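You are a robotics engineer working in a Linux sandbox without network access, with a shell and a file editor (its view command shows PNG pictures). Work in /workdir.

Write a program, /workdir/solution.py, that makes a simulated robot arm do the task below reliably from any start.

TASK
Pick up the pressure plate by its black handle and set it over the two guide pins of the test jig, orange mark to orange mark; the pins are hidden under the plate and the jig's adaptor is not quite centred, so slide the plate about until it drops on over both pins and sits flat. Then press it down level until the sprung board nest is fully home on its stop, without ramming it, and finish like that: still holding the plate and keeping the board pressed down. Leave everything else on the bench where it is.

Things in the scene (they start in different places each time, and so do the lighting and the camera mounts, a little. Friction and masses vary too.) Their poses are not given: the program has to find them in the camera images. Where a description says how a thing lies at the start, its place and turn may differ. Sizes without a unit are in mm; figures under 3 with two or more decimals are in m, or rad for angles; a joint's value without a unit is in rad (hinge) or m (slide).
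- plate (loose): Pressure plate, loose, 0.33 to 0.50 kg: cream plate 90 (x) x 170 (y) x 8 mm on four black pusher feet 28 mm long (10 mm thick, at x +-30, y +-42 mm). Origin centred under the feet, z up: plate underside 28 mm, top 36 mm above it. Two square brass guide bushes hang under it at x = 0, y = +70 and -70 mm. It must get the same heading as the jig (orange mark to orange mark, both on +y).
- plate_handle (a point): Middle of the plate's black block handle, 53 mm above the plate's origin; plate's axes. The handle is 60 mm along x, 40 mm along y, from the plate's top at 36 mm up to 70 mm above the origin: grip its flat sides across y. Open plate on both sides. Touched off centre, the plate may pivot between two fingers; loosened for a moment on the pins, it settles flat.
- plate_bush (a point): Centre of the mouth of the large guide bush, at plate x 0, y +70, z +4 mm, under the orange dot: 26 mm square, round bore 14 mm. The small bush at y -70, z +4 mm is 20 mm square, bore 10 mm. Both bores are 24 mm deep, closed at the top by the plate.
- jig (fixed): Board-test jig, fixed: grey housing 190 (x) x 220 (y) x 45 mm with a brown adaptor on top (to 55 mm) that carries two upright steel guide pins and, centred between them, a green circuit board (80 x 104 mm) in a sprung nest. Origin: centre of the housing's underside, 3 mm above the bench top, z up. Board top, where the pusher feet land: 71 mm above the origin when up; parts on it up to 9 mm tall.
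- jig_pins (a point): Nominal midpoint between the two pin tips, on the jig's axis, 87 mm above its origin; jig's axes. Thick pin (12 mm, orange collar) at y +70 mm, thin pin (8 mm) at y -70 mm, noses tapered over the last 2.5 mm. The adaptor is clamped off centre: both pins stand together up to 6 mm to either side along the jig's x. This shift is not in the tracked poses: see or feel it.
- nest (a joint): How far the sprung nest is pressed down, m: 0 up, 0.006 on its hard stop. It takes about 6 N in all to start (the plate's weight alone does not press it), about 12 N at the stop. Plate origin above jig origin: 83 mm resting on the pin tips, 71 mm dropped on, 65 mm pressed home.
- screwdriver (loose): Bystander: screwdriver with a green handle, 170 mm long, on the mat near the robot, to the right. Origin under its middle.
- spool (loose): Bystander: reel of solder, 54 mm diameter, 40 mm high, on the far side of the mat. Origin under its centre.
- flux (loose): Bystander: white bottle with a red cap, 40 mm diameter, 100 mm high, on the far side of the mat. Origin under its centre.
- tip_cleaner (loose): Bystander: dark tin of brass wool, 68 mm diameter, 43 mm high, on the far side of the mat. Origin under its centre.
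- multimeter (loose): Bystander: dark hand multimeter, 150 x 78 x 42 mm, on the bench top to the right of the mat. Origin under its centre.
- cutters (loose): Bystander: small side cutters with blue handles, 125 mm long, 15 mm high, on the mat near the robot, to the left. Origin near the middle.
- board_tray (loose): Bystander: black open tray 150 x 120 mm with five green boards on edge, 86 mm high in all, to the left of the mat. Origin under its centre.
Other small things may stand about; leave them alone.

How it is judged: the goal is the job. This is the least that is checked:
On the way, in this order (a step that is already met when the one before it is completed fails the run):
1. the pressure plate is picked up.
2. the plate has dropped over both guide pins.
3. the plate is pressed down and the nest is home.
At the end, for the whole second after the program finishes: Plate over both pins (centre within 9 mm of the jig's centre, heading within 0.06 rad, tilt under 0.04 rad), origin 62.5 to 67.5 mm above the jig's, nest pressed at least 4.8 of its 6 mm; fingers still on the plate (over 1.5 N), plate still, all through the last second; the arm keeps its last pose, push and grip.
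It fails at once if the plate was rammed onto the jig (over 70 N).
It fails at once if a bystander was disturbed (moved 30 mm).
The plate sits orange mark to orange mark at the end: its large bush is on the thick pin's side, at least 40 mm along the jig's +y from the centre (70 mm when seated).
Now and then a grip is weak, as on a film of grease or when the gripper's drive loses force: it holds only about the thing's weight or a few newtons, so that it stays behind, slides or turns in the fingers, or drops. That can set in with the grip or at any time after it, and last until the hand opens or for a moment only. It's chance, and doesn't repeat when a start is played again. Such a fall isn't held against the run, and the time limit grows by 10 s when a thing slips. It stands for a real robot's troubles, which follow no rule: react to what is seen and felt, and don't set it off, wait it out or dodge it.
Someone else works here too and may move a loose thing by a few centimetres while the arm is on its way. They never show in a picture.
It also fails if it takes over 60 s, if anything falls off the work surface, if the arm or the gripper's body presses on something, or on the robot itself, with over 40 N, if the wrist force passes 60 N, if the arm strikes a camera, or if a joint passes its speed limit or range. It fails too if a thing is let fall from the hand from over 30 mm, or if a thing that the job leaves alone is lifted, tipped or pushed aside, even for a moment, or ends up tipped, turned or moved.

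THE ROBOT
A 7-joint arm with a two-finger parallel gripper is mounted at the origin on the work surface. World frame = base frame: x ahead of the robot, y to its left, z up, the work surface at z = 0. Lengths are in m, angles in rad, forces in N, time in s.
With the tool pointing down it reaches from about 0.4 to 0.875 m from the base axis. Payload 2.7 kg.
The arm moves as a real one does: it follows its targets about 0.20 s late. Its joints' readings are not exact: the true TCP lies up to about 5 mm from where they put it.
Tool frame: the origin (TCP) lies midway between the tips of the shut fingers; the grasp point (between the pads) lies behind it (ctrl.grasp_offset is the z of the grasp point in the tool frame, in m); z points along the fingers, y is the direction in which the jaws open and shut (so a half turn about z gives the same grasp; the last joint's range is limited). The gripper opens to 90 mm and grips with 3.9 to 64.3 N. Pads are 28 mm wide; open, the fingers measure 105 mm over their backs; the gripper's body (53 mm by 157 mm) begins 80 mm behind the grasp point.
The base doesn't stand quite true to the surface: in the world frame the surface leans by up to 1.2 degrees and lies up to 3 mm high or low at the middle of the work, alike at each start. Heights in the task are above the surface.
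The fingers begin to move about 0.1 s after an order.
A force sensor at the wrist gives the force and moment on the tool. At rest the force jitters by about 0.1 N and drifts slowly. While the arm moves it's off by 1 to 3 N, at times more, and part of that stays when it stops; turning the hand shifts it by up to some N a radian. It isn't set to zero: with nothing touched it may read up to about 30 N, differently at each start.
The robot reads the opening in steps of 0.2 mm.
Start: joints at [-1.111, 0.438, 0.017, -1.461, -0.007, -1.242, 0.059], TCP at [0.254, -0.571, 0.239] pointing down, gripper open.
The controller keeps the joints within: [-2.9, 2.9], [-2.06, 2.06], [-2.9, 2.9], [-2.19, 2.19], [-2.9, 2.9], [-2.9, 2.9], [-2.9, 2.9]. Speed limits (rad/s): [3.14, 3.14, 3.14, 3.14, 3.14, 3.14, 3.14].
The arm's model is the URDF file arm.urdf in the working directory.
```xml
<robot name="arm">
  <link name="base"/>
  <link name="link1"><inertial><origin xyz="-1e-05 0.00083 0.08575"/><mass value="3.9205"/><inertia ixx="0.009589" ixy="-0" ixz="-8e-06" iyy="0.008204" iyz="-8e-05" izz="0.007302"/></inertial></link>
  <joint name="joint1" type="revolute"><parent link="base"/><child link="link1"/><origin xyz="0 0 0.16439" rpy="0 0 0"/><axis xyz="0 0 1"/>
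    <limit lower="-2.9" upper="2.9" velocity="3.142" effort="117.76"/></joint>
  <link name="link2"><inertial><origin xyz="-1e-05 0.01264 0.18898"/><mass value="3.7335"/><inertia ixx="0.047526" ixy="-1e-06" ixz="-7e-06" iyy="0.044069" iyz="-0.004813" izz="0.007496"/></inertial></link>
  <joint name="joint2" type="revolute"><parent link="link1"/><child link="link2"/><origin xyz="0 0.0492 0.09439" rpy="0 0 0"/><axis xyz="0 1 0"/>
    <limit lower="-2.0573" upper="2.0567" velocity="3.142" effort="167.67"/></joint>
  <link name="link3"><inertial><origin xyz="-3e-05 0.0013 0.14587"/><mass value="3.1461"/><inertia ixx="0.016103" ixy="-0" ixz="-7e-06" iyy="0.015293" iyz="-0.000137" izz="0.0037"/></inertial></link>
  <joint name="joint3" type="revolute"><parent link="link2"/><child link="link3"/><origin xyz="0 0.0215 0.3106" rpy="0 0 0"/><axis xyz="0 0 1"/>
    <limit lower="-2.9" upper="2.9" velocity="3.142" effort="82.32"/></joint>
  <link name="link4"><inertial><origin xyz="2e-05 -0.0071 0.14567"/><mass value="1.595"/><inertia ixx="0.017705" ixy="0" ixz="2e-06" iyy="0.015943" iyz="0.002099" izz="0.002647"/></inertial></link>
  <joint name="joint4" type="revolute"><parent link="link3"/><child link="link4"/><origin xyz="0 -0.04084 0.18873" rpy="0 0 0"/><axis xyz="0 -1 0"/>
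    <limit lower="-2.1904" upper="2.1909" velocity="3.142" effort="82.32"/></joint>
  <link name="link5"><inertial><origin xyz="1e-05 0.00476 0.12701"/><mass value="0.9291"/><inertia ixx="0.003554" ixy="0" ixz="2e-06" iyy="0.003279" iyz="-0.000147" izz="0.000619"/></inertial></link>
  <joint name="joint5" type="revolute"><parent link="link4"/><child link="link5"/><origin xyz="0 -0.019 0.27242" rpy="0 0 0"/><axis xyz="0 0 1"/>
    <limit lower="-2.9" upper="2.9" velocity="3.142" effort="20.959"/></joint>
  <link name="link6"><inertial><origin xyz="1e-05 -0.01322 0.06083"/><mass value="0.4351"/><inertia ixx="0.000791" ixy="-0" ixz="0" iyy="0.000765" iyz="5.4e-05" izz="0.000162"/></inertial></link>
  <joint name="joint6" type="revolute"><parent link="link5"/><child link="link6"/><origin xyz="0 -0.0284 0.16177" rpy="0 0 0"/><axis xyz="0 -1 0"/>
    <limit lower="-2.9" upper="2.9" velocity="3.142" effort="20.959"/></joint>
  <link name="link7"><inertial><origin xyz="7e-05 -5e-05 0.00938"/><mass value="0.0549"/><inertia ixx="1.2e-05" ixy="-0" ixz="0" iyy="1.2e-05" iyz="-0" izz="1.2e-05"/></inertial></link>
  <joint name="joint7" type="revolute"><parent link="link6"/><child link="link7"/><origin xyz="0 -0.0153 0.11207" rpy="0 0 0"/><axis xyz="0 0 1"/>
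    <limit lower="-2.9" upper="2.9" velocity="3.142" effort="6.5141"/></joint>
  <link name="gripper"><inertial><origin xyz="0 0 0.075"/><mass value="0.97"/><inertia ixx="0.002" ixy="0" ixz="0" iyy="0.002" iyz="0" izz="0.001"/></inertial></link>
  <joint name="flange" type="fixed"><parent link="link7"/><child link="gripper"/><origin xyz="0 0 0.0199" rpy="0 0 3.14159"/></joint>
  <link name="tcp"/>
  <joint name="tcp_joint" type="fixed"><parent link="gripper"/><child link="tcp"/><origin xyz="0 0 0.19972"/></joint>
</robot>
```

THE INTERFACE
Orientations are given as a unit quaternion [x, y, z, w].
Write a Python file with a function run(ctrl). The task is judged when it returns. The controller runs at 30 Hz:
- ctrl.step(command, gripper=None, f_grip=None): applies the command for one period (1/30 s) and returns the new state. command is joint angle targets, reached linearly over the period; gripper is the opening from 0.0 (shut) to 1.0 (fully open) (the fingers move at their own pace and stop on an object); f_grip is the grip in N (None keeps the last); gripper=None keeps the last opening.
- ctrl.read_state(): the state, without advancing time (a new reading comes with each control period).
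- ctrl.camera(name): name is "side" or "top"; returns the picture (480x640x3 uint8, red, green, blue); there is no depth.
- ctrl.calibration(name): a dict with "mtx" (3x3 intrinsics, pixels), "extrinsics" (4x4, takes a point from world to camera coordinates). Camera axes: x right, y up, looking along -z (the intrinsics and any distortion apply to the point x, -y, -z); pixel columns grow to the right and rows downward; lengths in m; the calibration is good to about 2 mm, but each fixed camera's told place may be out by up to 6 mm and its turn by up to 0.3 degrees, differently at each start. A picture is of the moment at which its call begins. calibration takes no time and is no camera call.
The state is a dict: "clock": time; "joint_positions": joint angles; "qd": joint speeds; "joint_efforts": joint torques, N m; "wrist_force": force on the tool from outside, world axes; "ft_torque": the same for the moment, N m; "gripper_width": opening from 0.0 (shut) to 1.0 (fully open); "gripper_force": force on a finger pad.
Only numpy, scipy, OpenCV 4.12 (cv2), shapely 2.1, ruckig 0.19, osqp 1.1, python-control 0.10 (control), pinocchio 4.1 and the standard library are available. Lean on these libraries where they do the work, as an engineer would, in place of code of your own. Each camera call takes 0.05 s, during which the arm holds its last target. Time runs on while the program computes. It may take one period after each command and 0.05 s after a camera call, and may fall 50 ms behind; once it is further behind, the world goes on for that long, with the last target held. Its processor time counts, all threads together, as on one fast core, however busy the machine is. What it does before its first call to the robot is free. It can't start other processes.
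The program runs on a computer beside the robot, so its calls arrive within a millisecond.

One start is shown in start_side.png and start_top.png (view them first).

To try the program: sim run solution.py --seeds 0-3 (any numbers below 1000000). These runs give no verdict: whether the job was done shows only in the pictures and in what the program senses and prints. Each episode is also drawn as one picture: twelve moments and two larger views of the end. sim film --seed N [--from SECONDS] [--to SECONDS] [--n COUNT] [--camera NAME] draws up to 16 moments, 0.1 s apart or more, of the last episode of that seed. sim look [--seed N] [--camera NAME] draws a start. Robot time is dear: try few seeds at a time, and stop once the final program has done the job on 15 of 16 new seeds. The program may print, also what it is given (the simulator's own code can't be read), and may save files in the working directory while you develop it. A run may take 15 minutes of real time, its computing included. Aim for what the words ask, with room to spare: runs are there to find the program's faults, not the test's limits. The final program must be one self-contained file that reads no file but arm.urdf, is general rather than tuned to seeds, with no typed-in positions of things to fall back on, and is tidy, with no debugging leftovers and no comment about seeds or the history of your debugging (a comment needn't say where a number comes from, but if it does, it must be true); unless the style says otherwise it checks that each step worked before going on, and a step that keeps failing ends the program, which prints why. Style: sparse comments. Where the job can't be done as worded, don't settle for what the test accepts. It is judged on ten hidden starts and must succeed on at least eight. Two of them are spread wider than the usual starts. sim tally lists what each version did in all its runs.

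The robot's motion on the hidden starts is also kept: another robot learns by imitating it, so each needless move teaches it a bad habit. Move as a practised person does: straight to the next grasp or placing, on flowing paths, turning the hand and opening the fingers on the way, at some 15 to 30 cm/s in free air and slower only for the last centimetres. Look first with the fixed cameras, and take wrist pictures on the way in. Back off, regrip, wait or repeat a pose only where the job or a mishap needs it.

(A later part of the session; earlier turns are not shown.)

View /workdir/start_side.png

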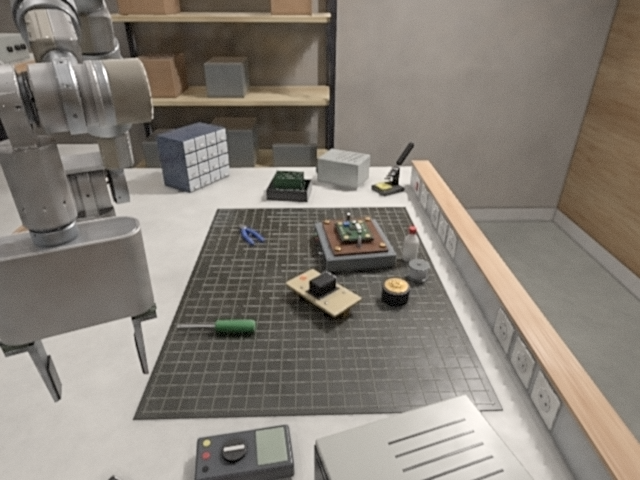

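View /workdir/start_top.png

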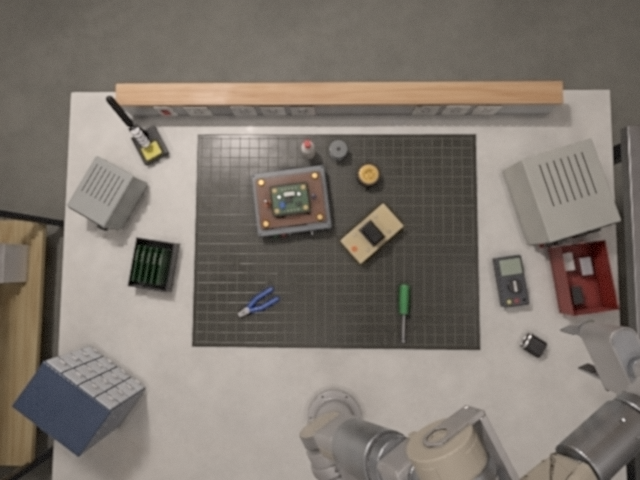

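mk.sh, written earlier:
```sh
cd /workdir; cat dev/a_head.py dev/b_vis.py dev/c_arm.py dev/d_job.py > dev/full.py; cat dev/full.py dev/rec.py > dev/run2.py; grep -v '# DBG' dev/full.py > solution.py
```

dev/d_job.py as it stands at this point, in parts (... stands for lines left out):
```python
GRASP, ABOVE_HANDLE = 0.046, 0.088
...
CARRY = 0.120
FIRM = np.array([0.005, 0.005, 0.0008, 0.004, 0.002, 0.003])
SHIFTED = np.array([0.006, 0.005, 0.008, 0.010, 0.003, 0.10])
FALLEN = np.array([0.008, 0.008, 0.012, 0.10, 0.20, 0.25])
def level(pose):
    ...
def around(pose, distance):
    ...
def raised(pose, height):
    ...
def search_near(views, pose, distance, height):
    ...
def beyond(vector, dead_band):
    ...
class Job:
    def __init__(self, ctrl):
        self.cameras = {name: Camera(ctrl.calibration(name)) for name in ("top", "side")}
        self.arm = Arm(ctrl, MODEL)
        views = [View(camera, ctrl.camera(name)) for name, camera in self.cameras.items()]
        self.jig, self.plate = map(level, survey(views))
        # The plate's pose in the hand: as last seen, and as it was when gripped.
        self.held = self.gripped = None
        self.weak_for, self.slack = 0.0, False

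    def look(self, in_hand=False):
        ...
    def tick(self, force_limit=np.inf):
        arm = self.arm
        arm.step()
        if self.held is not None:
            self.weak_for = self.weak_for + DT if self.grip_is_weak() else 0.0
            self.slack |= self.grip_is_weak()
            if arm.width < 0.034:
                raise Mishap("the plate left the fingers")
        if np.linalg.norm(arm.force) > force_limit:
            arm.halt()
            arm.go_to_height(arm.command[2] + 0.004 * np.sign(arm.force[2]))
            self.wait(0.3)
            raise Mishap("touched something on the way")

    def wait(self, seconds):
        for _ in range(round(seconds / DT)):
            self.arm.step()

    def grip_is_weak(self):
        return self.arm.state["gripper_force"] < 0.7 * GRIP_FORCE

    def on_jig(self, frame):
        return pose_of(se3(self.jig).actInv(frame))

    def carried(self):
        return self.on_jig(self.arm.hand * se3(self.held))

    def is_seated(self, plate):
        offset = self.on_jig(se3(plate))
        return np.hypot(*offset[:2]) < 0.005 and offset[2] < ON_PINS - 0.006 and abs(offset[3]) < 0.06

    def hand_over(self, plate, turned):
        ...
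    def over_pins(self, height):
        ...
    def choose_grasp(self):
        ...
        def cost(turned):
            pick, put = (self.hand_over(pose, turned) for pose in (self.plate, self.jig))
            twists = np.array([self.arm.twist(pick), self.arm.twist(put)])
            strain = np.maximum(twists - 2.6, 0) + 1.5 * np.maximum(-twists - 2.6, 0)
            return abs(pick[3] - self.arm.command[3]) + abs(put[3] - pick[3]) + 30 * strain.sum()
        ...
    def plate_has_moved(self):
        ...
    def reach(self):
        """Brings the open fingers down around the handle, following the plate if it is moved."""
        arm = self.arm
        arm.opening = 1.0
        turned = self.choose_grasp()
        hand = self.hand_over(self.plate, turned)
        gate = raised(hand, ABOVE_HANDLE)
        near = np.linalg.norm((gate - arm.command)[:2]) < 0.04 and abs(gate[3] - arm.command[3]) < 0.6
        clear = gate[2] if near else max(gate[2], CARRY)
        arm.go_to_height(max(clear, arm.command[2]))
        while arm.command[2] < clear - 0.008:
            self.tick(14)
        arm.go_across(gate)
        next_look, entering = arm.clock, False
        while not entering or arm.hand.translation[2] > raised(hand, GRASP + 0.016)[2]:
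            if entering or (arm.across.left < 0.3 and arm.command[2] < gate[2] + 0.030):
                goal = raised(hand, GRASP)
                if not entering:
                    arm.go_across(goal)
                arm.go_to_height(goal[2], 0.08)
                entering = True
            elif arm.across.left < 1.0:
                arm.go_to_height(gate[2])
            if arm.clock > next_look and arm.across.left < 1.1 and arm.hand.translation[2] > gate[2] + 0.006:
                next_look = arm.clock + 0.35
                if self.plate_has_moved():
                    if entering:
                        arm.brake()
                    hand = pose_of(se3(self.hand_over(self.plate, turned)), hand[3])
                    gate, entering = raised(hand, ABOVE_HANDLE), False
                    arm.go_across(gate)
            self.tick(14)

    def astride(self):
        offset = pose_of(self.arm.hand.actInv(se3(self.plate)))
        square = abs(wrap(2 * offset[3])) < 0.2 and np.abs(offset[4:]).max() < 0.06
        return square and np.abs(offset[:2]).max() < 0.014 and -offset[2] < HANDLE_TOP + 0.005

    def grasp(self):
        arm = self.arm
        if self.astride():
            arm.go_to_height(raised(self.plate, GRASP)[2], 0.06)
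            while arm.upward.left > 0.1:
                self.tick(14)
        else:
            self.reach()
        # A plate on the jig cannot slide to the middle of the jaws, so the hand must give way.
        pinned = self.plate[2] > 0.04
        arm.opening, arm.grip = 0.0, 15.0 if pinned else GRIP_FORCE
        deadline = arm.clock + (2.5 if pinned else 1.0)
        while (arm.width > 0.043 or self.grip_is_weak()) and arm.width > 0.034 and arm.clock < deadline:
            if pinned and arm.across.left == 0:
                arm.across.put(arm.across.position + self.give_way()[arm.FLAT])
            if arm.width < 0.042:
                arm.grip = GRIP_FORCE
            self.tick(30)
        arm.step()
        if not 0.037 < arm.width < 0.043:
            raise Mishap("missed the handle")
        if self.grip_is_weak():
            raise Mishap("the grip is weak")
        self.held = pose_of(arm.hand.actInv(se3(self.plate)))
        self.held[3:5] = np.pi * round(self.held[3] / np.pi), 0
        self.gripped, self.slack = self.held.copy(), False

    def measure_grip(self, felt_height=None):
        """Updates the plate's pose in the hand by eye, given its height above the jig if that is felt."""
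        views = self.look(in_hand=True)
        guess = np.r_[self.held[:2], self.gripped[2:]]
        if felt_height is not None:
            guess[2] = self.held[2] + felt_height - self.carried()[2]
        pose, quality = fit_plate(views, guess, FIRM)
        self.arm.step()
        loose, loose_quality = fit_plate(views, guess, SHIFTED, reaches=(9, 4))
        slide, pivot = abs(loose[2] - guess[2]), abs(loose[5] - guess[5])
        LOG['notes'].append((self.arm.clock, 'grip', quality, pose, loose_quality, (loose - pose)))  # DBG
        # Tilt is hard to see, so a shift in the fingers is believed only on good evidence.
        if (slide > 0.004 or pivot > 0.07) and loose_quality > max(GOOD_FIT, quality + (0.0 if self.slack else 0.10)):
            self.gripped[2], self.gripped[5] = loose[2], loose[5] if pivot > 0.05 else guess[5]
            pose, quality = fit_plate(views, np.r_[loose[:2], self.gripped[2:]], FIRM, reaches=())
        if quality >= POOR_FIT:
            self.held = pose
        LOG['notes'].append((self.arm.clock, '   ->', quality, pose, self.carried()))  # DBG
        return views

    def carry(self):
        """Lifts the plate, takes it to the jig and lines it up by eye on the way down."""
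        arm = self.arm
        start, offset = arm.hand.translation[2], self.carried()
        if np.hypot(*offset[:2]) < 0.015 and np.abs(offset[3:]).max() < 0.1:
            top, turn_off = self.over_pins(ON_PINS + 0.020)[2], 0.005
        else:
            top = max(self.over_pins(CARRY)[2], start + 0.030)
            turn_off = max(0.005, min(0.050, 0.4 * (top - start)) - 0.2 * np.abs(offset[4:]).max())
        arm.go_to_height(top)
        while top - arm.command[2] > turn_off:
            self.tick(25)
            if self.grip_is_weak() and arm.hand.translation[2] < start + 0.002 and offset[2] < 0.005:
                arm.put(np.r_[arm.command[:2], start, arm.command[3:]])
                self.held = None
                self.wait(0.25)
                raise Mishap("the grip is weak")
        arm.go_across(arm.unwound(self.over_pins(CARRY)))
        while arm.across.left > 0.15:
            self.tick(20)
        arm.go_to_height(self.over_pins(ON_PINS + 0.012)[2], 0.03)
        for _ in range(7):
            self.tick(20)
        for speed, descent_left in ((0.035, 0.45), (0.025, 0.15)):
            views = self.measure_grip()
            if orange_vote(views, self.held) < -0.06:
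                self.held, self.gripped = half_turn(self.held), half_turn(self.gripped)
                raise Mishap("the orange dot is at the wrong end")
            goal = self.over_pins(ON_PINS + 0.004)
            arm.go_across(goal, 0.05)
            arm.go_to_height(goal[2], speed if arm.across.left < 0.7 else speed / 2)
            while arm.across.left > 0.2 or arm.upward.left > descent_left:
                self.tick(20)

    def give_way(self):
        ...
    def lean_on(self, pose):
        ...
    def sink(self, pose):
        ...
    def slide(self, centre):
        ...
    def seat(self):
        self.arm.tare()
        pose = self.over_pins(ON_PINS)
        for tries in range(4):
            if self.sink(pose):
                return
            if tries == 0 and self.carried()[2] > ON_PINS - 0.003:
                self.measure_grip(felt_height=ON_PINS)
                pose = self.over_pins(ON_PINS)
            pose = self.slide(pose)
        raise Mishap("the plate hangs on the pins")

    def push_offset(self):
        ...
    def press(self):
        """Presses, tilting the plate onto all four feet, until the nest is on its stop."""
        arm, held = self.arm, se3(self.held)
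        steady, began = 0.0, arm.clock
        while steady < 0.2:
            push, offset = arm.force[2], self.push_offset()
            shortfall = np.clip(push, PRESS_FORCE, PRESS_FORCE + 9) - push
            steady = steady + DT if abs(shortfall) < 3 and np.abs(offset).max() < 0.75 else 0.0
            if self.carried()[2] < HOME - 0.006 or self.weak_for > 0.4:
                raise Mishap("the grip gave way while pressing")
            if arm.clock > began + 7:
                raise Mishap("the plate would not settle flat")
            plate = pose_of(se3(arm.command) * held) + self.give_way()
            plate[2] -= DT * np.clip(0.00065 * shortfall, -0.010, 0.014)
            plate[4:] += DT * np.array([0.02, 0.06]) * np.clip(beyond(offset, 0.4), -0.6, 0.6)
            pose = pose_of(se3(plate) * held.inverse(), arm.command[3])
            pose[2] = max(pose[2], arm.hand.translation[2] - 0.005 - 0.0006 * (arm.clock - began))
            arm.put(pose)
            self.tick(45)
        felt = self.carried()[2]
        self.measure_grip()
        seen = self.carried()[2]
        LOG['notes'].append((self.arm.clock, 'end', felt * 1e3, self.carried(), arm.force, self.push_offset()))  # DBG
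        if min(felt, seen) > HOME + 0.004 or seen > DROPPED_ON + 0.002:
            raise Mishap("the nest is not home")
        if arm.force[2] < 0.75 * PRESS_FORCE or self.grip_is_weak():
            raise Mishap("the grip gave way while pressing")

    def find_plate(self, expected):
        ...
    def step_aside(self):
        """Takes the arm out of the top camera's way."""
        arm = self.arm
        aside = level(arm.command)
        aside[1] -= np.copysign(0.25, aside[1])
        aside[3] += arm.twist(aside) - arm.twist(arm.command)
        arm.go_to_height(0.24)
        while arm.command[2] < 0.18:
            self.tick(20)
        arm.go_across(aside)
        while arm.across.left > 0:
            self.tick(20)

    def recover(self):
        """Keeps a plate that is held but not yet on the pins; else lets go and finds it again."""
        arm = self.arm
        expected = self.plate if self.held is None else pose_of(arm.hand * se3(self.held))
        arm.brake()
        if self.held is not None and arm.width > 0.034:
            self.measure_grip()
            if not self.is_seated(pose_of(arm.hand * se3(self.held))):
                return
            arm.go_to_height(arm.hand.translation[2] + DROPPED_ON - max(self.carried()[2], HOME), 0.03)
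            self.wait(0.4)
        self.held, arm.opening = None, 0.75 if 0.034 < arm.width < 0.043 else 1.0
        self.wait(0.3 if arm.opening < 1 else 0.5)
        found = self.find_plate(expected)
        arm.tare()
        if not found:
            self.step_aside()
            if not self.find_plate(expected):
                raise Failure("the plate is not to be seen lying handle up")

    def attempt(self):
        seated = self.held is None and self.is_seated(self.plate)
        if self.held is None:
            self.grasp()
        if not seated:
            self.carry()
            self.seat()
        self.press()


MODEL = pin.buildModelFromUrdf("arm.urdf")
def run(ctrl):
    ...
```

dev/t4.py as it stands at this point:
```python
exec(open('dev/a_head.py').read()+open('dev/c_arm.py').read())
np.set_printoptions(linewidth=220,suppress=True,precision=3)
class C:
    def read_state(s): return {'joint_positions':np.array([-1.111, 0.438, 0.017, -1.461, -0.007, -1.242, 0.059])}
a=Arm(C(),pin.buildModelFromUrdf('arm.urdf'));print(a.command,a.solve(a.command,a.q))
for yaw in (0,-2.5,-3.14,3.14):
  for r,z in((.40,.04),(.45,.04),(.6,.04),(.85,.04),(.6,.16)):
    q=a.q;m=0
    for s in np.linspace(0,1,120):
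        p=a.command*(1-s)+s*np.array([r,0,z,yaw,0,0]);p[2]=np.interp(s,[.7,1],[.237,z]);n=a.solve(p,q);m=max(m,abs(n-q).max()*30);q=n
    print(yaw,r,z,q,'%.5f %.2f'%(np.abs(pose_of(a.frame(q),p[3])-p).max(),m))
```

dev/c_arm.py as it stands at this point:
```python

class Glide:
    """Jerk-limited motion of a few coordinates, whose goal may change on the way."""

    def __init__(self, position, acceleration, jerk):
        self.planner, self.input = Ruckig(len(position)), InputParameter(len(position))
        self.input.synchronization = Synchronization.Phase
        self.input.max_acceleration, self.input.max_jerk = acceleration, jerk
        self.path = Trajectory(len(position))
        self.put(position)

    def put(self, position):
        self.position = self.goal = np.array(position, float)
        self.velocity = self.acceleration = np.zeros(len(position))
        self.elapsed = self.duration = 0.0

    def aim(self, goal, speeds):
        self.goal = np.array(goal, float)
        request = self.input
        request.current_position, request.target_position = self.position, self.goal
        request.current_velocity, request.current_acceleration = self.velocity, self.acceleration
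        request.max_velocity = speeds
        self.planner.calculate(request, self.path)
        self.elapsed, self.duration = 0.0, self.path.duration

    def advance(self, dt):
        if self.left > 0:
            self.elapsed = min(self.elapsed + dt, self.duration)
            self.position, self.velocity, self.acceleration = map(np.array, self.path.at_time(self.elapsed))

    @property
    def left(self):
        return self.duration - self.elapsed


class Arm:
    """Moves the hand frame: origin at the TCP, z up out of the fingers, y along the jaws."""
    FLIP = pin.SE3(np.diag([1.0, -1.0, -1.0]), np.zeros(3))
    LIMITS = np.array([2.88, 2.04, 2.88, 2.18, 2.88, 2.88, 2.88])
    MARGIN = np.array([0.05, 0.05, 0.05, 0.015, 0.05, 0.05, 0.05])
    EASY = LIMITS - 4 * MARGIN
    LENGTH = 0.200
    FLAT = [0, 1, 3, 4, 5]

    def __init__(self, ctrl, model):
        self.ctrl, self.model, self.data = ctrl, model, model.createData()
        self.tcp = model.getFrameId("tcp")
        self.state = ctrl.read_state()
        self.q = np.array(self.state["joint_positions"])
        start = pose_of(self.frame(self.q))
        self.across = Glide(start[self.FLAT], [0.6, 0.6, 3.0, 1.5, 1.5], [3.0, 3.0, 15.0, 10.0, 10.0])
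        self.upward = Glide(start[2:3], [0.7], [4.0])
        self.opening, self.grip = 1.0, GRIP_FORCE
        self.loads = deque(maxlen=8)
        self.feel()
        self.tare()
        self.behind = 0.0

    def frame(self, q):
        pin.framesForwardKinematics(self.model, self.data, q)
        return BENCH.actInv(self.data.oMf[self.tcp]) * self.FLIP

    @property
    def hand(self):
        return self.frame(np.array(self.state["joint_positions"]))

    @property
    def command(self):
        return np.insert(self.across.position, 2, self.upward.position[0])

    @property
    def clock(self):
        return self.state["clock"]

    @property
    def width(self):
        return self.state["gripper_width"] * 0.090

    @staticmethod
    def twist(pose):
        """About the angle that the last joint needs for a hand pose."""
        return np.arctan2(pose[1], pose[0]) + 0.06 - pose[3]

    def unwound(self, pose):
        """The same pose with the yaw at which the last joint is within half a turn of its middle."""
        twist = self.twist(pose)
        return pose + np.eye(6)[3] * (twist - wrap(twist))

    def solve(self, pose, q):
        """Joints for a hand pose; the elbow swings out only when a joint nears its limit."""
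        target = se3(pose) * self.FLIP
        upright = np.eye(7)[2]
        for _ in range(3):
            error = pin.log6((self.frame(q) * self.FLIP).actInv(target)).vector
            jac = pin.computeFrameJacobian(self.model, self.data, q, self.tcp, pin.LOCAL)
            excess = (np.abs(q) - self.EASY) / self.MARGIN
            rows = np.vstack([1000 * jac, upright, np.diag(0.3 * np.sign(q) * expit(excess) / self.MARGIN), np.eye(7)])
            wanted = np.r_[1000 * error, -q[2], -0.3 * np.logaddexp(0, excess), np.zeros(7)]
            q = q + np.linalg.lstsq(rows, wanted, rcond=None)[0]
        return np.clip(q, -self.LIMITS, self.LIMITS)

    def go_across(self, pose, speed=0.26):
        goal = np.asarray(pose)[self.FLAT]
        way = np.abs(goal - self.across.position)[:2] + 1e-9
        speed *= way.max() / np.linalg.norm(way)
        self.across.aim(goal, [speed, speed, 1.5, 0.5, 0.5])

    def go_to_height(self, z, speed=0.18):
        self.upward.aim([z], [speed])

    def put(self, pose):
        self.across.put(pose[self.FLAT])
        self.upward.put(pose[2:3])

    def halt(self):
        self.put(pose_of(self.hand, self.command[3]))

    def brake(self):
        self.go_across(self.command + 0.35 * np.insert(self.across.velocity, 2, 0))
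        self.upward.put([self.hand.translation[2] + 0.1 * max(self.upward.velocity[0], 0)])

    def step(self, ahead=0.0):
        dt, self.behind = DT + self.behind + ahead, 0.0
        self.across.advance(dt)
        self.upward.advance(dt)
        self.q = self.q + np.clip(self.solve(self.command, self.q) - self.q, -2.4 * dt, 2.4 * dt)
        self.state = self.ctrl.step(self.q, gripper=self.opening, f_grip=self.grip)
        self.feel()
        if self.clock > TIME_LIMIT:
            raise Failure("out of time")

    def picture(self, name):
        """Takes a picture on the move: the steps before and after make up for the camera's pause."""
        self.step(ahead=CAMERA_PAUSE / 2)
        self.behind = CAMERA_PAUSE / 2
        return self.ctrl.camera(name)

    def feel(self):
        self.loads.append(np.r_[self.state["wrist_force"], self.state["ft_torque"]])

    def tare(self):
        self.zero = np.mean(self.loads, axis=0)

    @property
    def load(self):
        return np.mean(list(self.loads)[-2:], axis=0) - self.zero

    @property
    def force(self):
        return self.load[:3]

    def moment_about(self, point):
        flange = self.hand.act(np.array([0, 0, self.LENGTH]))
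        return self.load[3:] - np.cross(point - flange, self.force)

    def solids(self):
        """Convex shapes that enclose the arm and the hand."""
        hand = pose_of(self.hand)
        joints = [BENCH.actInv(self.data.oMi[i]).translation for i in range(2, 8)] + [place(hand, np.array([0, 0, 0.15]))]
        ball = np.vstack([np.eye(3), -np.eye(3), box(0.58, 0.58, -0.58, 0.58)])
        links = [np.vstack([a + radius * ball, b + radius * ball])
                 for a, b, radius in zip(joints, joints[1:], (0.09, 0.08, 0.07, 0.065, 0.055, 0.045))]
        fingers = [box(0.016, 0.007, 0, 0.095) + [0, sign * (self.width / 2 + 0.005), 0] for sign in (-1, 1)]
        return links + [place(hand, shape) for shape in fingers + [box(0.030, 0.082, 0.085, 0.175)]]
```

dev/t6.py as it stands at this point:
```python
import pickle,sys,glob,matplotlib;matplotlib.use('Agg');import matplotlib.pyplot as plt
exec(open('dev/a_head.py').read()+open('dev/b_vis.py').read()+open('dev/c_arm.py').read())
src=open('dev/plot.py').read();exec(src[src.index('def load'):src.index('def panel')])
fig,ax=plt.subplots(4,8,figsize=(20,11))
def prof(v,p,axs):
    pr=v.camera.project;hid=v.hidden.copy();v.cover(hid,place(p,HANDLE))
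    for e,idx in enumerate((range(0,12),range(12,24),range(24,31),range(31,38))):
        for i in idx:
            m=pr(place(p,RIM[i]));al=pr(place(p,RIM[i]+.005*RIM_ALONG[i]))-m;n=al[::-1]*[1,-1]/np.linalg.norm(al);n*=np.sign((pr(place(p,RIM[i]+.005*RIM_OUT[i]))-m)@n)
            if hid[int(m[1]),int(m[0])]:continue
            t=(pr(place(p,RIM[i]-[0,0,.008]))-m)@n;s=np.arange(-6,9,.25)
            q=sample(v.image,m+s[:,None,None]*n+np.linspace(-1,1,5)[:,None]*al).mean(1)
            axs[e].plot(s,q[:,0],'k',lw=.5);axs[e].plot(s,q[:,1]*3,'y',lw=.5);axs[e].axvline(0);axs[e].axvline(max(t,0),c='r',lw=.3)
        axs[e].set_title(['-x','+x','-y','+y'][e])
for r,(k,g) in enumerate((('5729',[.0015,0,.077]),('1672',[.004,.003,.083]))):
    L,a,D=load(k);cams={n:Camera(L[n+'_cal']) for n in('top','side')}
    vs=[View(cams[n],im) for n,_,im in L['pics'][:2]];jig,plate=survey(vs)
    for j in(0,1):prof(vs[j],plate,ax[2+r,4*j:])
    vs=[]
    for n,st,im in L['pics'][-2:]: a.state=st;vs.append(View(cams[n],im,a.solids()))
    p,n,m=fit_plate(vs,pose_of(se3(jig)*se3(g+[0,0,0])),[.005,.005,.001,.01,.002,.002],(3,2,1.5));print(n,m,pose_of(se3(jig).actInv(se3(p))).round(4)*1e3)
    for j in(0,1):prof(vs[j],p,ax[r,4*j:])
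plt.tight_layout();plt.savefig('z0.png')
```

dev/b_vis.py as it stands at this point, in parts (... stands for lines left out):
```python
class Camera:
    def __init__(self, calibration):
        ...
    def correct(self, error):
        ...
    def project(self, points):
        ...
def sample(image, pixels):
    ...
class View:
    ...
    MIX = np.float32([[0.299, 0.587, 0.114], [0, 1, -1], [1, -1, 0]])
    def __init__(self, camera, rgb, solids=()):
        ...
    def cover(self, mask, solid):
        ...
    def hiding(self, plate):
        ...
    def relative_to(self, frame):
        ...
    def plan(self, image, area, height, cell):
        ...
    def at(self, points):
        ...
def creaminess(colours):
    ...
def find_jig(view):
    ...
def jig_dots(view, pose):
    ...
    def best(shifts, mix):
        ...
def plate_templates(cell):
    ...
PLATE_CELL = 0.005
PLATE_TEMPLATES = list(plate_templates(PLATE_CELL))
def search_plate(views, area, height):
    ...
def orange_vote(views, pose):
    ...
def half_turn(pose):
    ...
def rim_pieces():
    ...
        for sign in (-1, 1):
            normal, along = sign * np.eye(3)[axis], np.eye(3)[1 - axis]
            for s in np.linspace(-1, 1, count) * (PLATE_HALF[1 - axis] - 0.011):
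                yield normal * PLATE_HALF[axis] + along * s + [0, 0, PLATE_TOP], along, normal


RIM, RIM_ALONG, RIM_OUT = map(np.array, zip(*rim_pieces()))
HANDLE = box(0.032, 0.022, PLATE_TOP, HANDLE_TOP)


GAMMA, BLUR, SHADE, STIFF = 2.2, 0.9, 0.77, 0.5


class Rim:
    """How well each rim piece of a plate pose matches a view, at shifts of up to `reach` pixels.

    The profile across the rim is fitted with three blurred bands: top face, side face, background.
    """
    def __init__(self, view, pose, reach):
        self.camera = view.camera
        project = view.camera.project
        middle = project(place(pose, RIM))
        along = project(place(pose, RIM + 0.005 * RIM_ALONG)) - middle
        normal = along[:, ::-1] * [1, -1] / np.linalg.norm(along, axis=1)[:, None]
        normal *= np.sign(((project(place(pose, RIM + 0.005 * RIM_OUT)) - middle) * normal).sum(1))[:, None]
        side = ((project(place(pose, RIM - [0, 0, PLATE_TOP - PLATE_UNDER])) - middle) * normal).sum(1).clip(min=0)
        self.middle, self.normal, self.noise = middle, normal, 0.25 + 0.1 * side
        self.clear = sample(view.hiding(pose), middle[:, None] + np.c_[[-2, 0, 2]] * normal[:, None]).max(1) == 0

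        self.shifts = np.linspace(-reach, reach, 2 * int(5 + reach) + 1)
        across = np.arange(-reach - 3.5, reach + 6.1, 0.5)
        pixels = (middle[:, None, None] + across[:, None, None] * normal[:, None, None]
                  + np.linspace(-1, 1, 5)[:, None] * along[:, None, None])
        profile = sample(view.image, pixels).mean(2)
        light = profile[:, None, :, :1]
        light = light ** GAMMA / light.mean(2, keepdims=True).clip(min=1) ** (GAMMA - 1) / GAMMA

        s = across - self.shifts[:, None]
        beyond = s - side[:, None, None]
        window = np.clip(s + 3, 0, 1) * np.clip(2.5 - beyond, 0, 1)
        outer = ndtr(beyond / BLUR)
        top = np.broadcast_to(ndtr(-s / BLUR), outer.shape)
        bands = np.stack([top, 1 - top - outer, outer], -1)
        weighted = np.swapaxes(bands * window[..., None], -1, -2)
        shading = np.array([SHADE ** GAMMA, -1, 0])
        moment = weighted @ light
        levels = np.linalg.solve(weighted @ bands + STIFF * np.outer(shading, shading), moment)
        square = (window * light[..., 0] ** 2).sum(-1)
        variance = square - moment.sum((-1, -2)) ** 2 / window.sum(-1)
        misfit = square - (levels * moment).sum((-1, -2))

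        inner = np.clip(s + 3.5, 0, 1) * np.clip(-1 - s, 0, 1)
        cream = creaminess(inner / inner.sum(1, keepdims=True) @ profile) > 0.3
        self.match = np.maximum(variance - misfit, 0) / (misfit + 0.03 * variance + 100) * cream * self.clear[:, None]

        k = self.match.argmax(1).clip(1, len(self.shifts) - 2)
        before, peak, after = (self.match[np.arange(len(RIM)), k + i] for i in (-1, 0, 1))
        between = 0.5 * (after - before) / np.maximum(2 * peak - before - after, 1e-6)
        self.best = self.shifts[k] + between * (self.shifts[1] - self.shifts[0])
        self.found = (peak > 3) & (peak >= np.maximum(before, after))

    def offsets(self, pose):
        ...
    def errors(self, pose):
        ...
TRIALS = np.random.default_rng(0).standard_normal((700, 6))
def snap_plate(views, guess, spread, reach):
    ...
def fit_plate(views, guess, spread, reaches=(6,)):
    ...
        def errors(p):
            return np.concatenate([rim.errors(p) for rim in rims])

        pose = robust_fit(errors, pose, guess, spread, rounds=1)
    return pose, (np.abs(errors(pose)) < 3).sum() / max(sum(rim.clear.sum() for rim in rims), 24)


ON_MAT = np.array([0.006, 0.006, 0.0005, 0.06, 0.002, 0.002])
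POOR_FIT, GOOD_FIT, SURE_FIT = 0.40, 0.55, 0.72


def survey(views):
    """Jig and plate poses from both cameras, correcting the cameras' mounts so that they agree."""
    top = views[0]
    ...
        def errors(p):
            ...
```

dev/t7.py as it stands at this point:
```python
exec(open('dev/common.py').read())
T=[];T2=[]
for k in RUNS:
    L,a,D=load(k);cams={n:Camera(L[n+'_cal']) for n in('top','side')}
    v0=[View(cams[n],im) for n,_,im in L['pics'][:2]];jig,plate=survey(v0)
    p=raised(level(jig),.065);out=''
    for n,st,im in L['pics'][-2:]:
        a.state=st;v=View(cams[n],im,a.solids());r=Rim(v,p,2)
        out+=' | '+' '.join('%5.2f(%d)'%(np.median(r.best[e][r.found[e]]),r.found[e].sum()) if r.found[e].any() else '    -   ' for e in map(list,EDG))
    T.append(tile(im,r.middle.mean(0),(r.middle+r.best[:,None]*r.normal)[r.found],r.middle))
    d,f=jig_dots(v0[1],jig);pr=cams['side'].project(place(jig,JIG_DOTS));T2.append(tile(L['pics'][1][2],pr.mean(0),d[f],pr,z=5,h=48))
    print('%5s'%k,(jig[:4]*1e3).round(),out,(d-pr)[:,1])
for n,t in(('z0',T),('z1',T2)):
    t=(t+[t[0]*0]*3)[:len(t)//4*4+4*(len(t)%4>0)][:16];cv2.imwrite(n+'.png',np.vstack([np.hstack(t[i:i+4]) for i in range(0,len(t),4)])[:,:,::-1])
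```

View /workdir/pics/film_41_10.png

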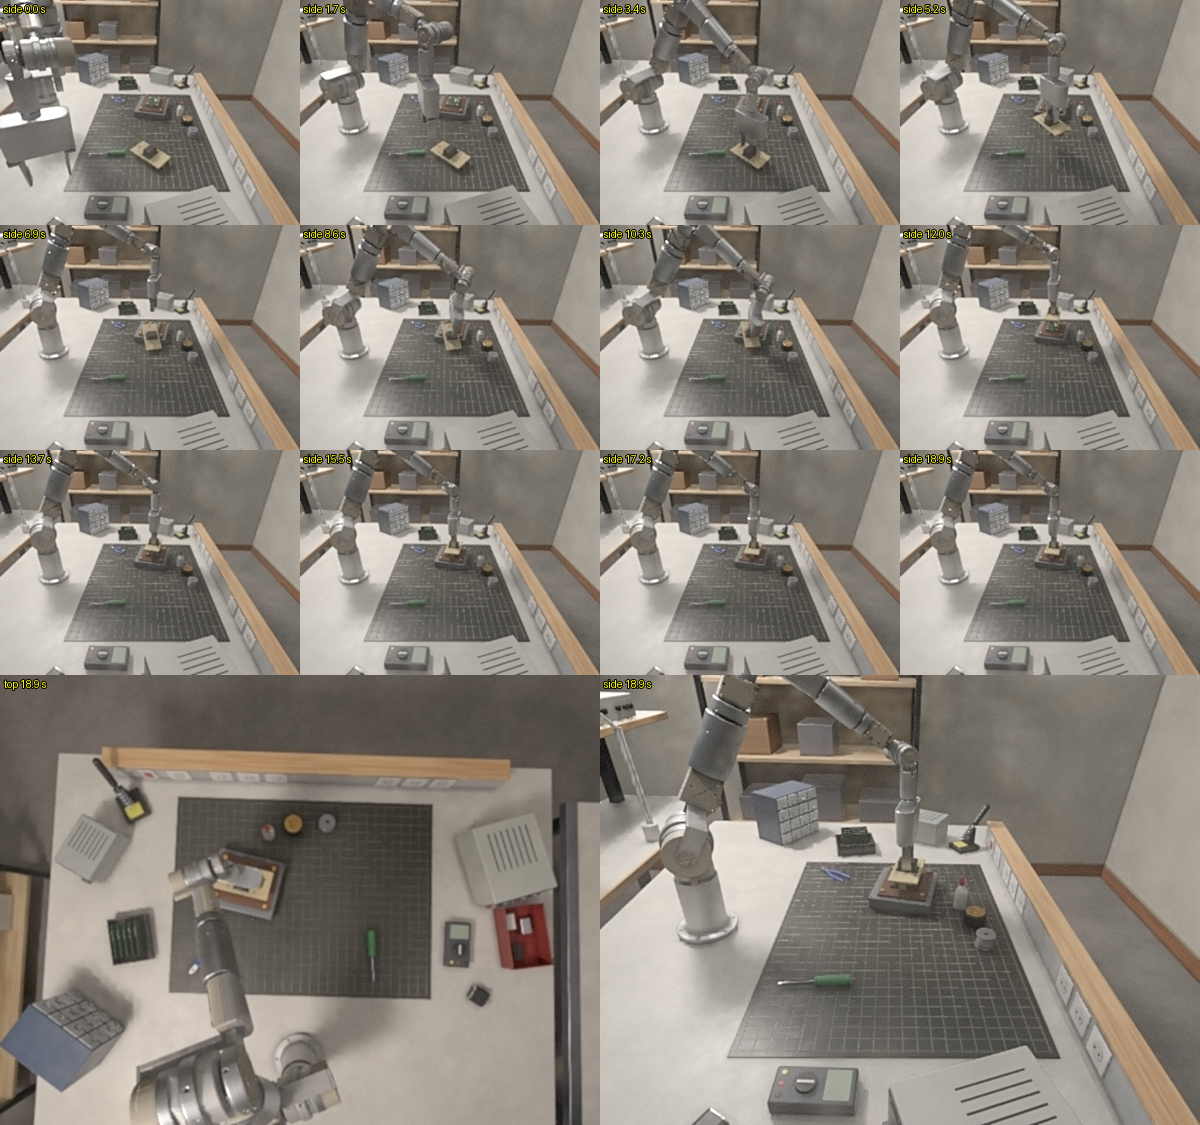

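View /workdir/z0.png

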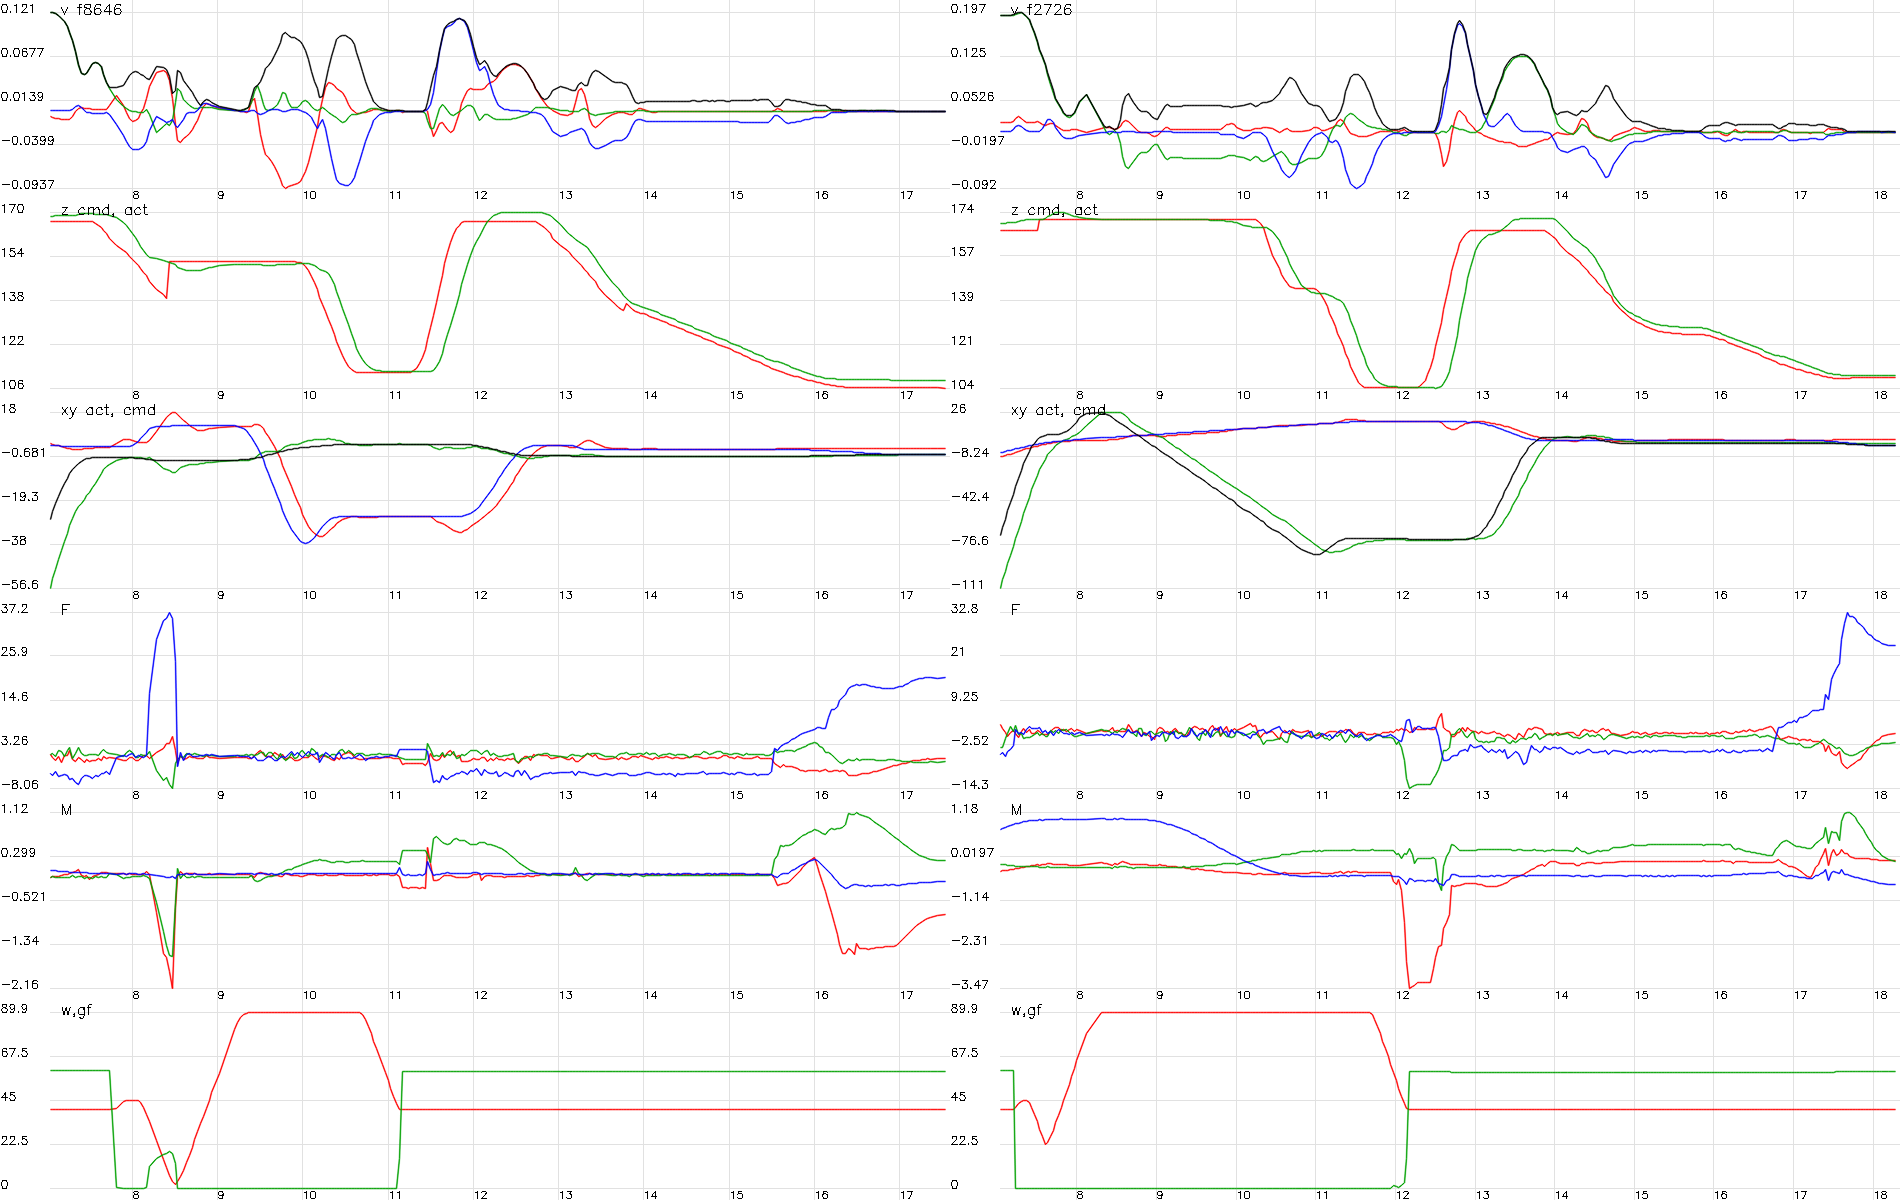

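```bash
cd /workdir; python - <<'E'
import re
s=open('dev/d_job.py').read()
i=s.index("    def look(");j=s.index("    def wait")
s=s[:i]+'''    def check(self):
        arm = self.arm
        if self.held is not None:
            self.weak_for = self.weak_for + DT if self.grip_is_weak() else 0.0
            self.slack |= self.grip_is_weak()
            if arm.width < 0.034:
                raise Mishap("the plate left the fingers")
        if np.linalg.norm(arm.force) > self.force_limit:
            arm.halt()
            arm.go_to_height(arm.command[2] + 0.004 * np.sign(arm.force[2]))
            self.wait(0.3)
            raise Mishap("the hand met more force than it should")

    def tick(self):
        self.arm.step()
        self.check()

    def look(self, in_hand=False):
        views = []
        for name, camera in self.cameras.items():
            view = View(camera, self.arm.picture(name), self.arm.solids())
            views.append(view.relative_to(self.arm.hand) if in_hand else view)
            self.check()
        return views

'''+s[j:]
s=re.sub(r"self\.tick\(\d+\)","self.tick()",s)
s=s.replace("        self.weak_for, self.slack = 0.0, False\n","        self.weak_for, self.slack, self.force_limit = 0.0, False, np.inf\n")
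s=s.replace("        pose, quality = fit_plate(views, guess, FIRM)\n        self.arm.step()\n","        pose, quality = fit_plate(views, guess, FIRM)\n        self.tick()\n")
s=s.replace("np.hypot(*offset[:2]) < 0.005 and offset[2] < ON_PINS - 0.006 and abs(offset[3]) < 0.06","np.hypot(*offset[:2]) < 0.008 and offset[2] < ON_PINS - 0.006 and np.abs(offset[3:]).max() < 0.07")
i=s.index("    def grasp(");j=s.index("        self.held = pose_of(arm.hand.actInv")
s=s[:i]+'''    def grasp(self):
        arm, self.force_limit = self.arm, 14
        if self.astride():
            arm.go_to_height(raised(self.plate, GRASP)[2], 0.06)
            while arm.upward.left > 0.1:
                self.tick()
        else:
            self.reach()
        # A plate on the jig cannot slide to the middle of the jaws, so the hand must give way.
        pinned, self.force_limit = self.plate[2] > 0.04, 30
        arm.opening, arm.grip = 0.0, 15.0 if pinned else GRIP_FORCE
        deadline = arm.clock + (2.5 if pinned else 1.0)
        while arm.width > 0.0415 and arm.clock < deadline:
            if pinned and arm.across.left == 0:
                arm.across.put(arm.across.position + self.give_way()[arm.FLAT])
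            self.tick()
        arm.grip = GRIP_FORCE
        self.wait(0.2 if pinned else 0.1)
        if not 0.037 < arm.width < 0.043:
            raise Mishap("the fingers missed the handle")
        if self.grip_is_weak():
            raise Mishap("the grip is weak")
'''+s[j:]
i=s.index("    def carry(");j=s.index("        arm.go_across(arm.unwound(")
s=s[:i]+'''    def set_down(self, height):
        arm = self.arm
        arm.brake()
        while arm.command[2] > height + 0.001 and arm.force[2] < 6:
            arm.go_to_height(height, 0.12 if arm.command[2] > height + 0.030 else 0.025)
            self.tick()
        arm.upward.put([max(height, min(arm.command[2] + 0.003, arm.hand.translation[2]))])
        self.wait(0.25)
        self.held = None

    def lift(self):
        """Starts the plate upward; returns as soon as it is high enough to move off sideways."""
        arm, self.force_limit = self.arm, 25
        start, offset = arm.hand.translation[2], self.carried()
        if np.hypot(*offset[:2]) < 0.015 and np.abs(offset[3:]).max() < 0.1:
            top, early = self.over_pins(ON_PINS + 0.020)[2], 0.005
        else:
            top = max(self.over_pins(CARRY)[2], start + 0.030)
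            early = max(0.005, min(0.050, 0.4 * (top - start)) - 0.2 * np.abs(offset[4:]).max())
        arm.go_to_height(top)
        while top - arm.command[2] > early:
            self.tick()
            if self.grip_is_weak() and offset[2] < 0.005:
                self.set_down(start)
                raise Mishap("the grip is weak")

    def carry(self):
        """Takes the plate to the jig and lines it up by eye on the way down."""
        arm, self.force_limit = self.arm, 18
'''+s[j:]
s=s.replace("            self.carry()\n","            self.lift()\n            self.carry()\n")
s=s.replace("        self.arm.tare()\n        pose = self.over_pins(ON_PINS)\n","        self.arm.tare()\n        pose, self.force_limit = self.over_pins(ON_PINS), 42\n")
s=s.replace("        arm, held = self.arm, se3(self.held)\n","        arm, held, self.force_limit = self.arm, se3(self.held), 48\n")
s=s.replace('''        if min(felt, seen) > HOME + 0.004 or seen > DROPPED_ON + 0.002:
''','''        if not self.is_seated(self.held_plate()):
            raise Mishap("the plate is not over the pins")
        if min(felt, seen) > HOME + 0.004 or seen > DROPPED_ON + 0.002:
''')
s=s.replace("    def carried(self):\n        return self.on_jig(self.arm.hand * se3(self.held))","    def held_plate(self):\n        return pose_of(self.arm.hand * se3(self.held))\n\n    def carried(self):\n        return self.on_jig(self.held_plate())")
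s=s.replace("    def on_jig(self, frame):\n        return pose_of(se3(self.jig).actInv(frame))","    def on_jig(self, pose):\n        return pose_of(se3(self.jig).actInv(se3(pose)))").replace("self.on_jig(se3(plate))","self.on_jig(plate)")
s=s.replace("else pose_of(arm.hand * se3(self.held))","else self.held_plate()").replace("self.is_seated(pose_of(arm.hand * se3(self.held)))","self.is_seated(self.held_plate())")
s=s.replace("        arm = self.arm\n        expected =","        arm, self.force_limit = self.arm, np.inf\n        expected =")
s=s.replace('''top camera's way."""
        arm = self.arm''','''top camera's way."""
        arm, self.force_limit = self.arm, 18''')
s=s.replace("strain = np.maximum(twists - 2.6, 0) + 1.5 * np.maximum(-twists - 2.6, 0)","strain = np.maximum(np.abs(twists - Arm.EASIEST_TWIST) - 2.6, 0)")
s=s.replace("            hand = pose_of(se3(self.hand_over(self.plate, turned)), hand[3])","            hand = pose_of(se3(self.hand_over(self.plate, turned)), near_yaw=hand[3])")
open('dev/d_job.py','w').write(s)

s=open('dev/c_arm.py').read()
s=s.replace('''        self.elapsed = self.duration = 0.0
''','''        self.elapsed = self.duration = 0.0
        self.speeds = None
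''').replace('''        self.goal = np.array(goal, float)
        request''','''        if speeds == self.speeds and np.array_equal(goal, self.goal):
            return
        self.goal, self.speeds = np.array(goal, float), speeds
        request''')
s=s.replace("        twist = self.twist(pose)\n        return pose +","        twist = self.twist(pose) - self.EASIEST_TWIST\n        return pose +").replace("    LENGTH = 0.200\n","    LENGTH, EASIEST_TWIST = 0.200, 0.12\n")
open('dev/c_arm.py','w').write(s)

s=open('dev/b_vis.py').read()
s=s.replace("GAMMA, BLUR, SHADE, STIFF = 2.2, 0.9, 0.77, 0.5\n","GAMMA, BLUR, SIDE_SHADE = 2.2, 0.9, 0.77\n").replace("[SHADE **","[SIDE_SHADE **").replace("STIFF * np.outer","0.5 * np.outer")
s=s.replace("HANDLE_TOP)\n\n\nGAMMA","HANDLE_TOP)\nGAMMA")
s=s.replace("ON_MAT = np.array","# Spreads like this one say how far each coordinate of a pose is expected to be off.\nON_MAT = np.array")
open('dev/b_vis.py','w').write(s)
E
sh dev/mk.sh
cat > dev/t11.py <<'E'
exec(open('dev/common.py').read())
rng=np.random.default_rng(1)
class C:
    def __init__(s): s.q=np.array([-1.111, 0.438, 0.017, -1.461, -0.007, -1.242, 0.059]);s.t=0;s.v=0
    def read_state(s): return {'joint_positions':s.q,'clock':s.t,'wrist_force':np.zeros(3),'ft_torque':np.zeros(3),'gripper_width':.445,'gripper_force':60}
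    def step(s,q,**k): s.v=max(s.v,abs(q-s.q).max()*30);s.q=q;s.t+=DT;return s.read_state()
LOG={'notes':[]};bad=0;V=[]
for n in range(400):
    c=C();j=Job.__new__(Job);j.arm=a=Arm(c,MODEL);j.held=None;j.force_limit=99;j.weak_for=0;j.slack=False
    def rp(yaw):
        while 1:
            x,y=rng.uniform(.38,.78),rng.uniform(-.38,.38)
            if .42<np.hypot(x,y)<.84:return np.array([x,y,0,yaw,0,0])
    j.jig=rp(rng.uniform(-.6,.6));j.plate=rp(rng.uniform(-np.pi,np.pi))
    if n%2: j.jig[3]=np.arctan2(j.jig[1],j.jig[0])+rng.normal()*.15;j.plate[3]=wrap(np.arctan2(j.plate[1],j.plate[0])+np.pi+rng.normal()*.15)
    st=[rng.integers(1,6)]
    def mv():
        st[0]-=1
        if st[0]==0: j.plate=j.plate+np.r_[rng.uniform(-.015,.015,2),0,rng.normal()*.03,0,0];return True
    j.plate_has_moved=mv;E=[0];s0=a.step
    def step(ahead=0): s0(ahead);E[0]=max(E[0],np.abs(pose_of(a.hand,a.command[3])-a.command).max())
    a.step=step;j.measure_grip=lambda:[]
    j.grasp();j.lift();j.carry();V.append(c.v)
    if E[0]>.001 or c.v>2.3: bad+=1;print(n,j.plate[:4]*1e3,j.jig[:4]*1e3,E[0],c.v,a.q)
print(bad,np.percentile(V,[50,95,100]))
E
OMP_NUM_THREADS=1 python dev/t11.py | tail -30
mkdir -p looks; for s in $(seq 100 219); do p=$(sim look --seed $s --camera top | grep -o '/workdir.*png'); mv $p looks/$s.png; done
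cat > dev/t12.py <<'E'
exec(open('dev/common.py').read())
d=pickle.load(open('data/p1_5729.pkl','rb'));R=[]
for f in sorted(glob.glob('looks/*.png')):
    v=View(Camera(d['top_cal']),cv2.imread(f)[:,:,::-1]);j=find_jig(v);n=jig_dots(v,j)[1].sum()
    p,q=fit_plate([v],search_plate([v],AREA,0),ON_MAT*[1,1,30,1,5,5]);o=orange_vote([v],p);R.append([*j[[0,1,3]],*p[:2],q,abs(o),n])
    if q<.8 or abs(o)<.08 or n<8 or abs(j[3])>.5:print(f,j[:4]*1e3,p[:4]*1e3,q,o,n)
np.set_printoptions(precision=2);print(np.min(R,0),np.max(R,0))
E
python dev/t12.py
```

```text
1 [ 501.3  -35.3    0.  3027.3] [ 595.3 -129.4    0.  -208.1] 0.004934775168674133 2.4000000000000004 [ 0.4  0.8 -0.9 -1.5  0.6 -1.2  2.7]
5 [  644.1   205.6     0.  -2741.7] [ 681.2 -267.6    0.  -497. ] 2.551294325092709e-05 2.398220645620869 [-0.3  0.7 -0.  -1.3 -0.  -1.2  0.2]
[ 0.42 -0.31 -0.31  0.4  -0.37  0.82  0.11  8.  ] [0.71 0.31 0.32 0.69 0.35 1.   0.12 8.  ]
Traceback (most recent call last):
  File "/workdir/dev/t11.py", line 23, in <module>
    j.grasp();j.lift();j.carry();V.append(c.v)
                       ~~~~~~~^^
  File "<string>", line 782, in carry
  File "<string>", line 482, in go_across
  File "<string>", line 399, in aim
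ruckig.RuckigError: 
[ruckig] error in step 2 in dof: 1 for t sync: 0.000000 input: 
inp.synchronization = Synchronization.Phase
inp.current_position = [0.7306148385484988, -0.02134861327026237, 0.4335401954132019, -5.131638169860358e-21, 1.27609034193441e-11]
inp.current_velocity = [4.163336342344337e-17, 2.289834988289385e-16, 0, -3.388131789017201e-21, -1.355252715606881e-20]
inp.current_acceleration = [0, 0, 0, 0, 0]
inp.target_position = [0.7306148385484988, -0.0213486132702625, 0.433540195413202, 0, 1.276090344504155e-11]
inp.target_velocity = [0, 0, 0, 0, 0]
inp.target_acceleration = [0, 0, 0, 0, 0]
inp.max_velocity = [0.03535534120593797, 0.03535534120593797, 1.5, 0.5, 0.5]
inp.max_acceleration = [0.6, 0.6, 3, 1.5, 1.5]
inp.max_jerk = [3, 3, 15, 10, 10]
inp.max_position = [inf, inf, inf, inf, inf]
inp.min_position = [-inf, -inf, -inf, -inf, -inf]
```

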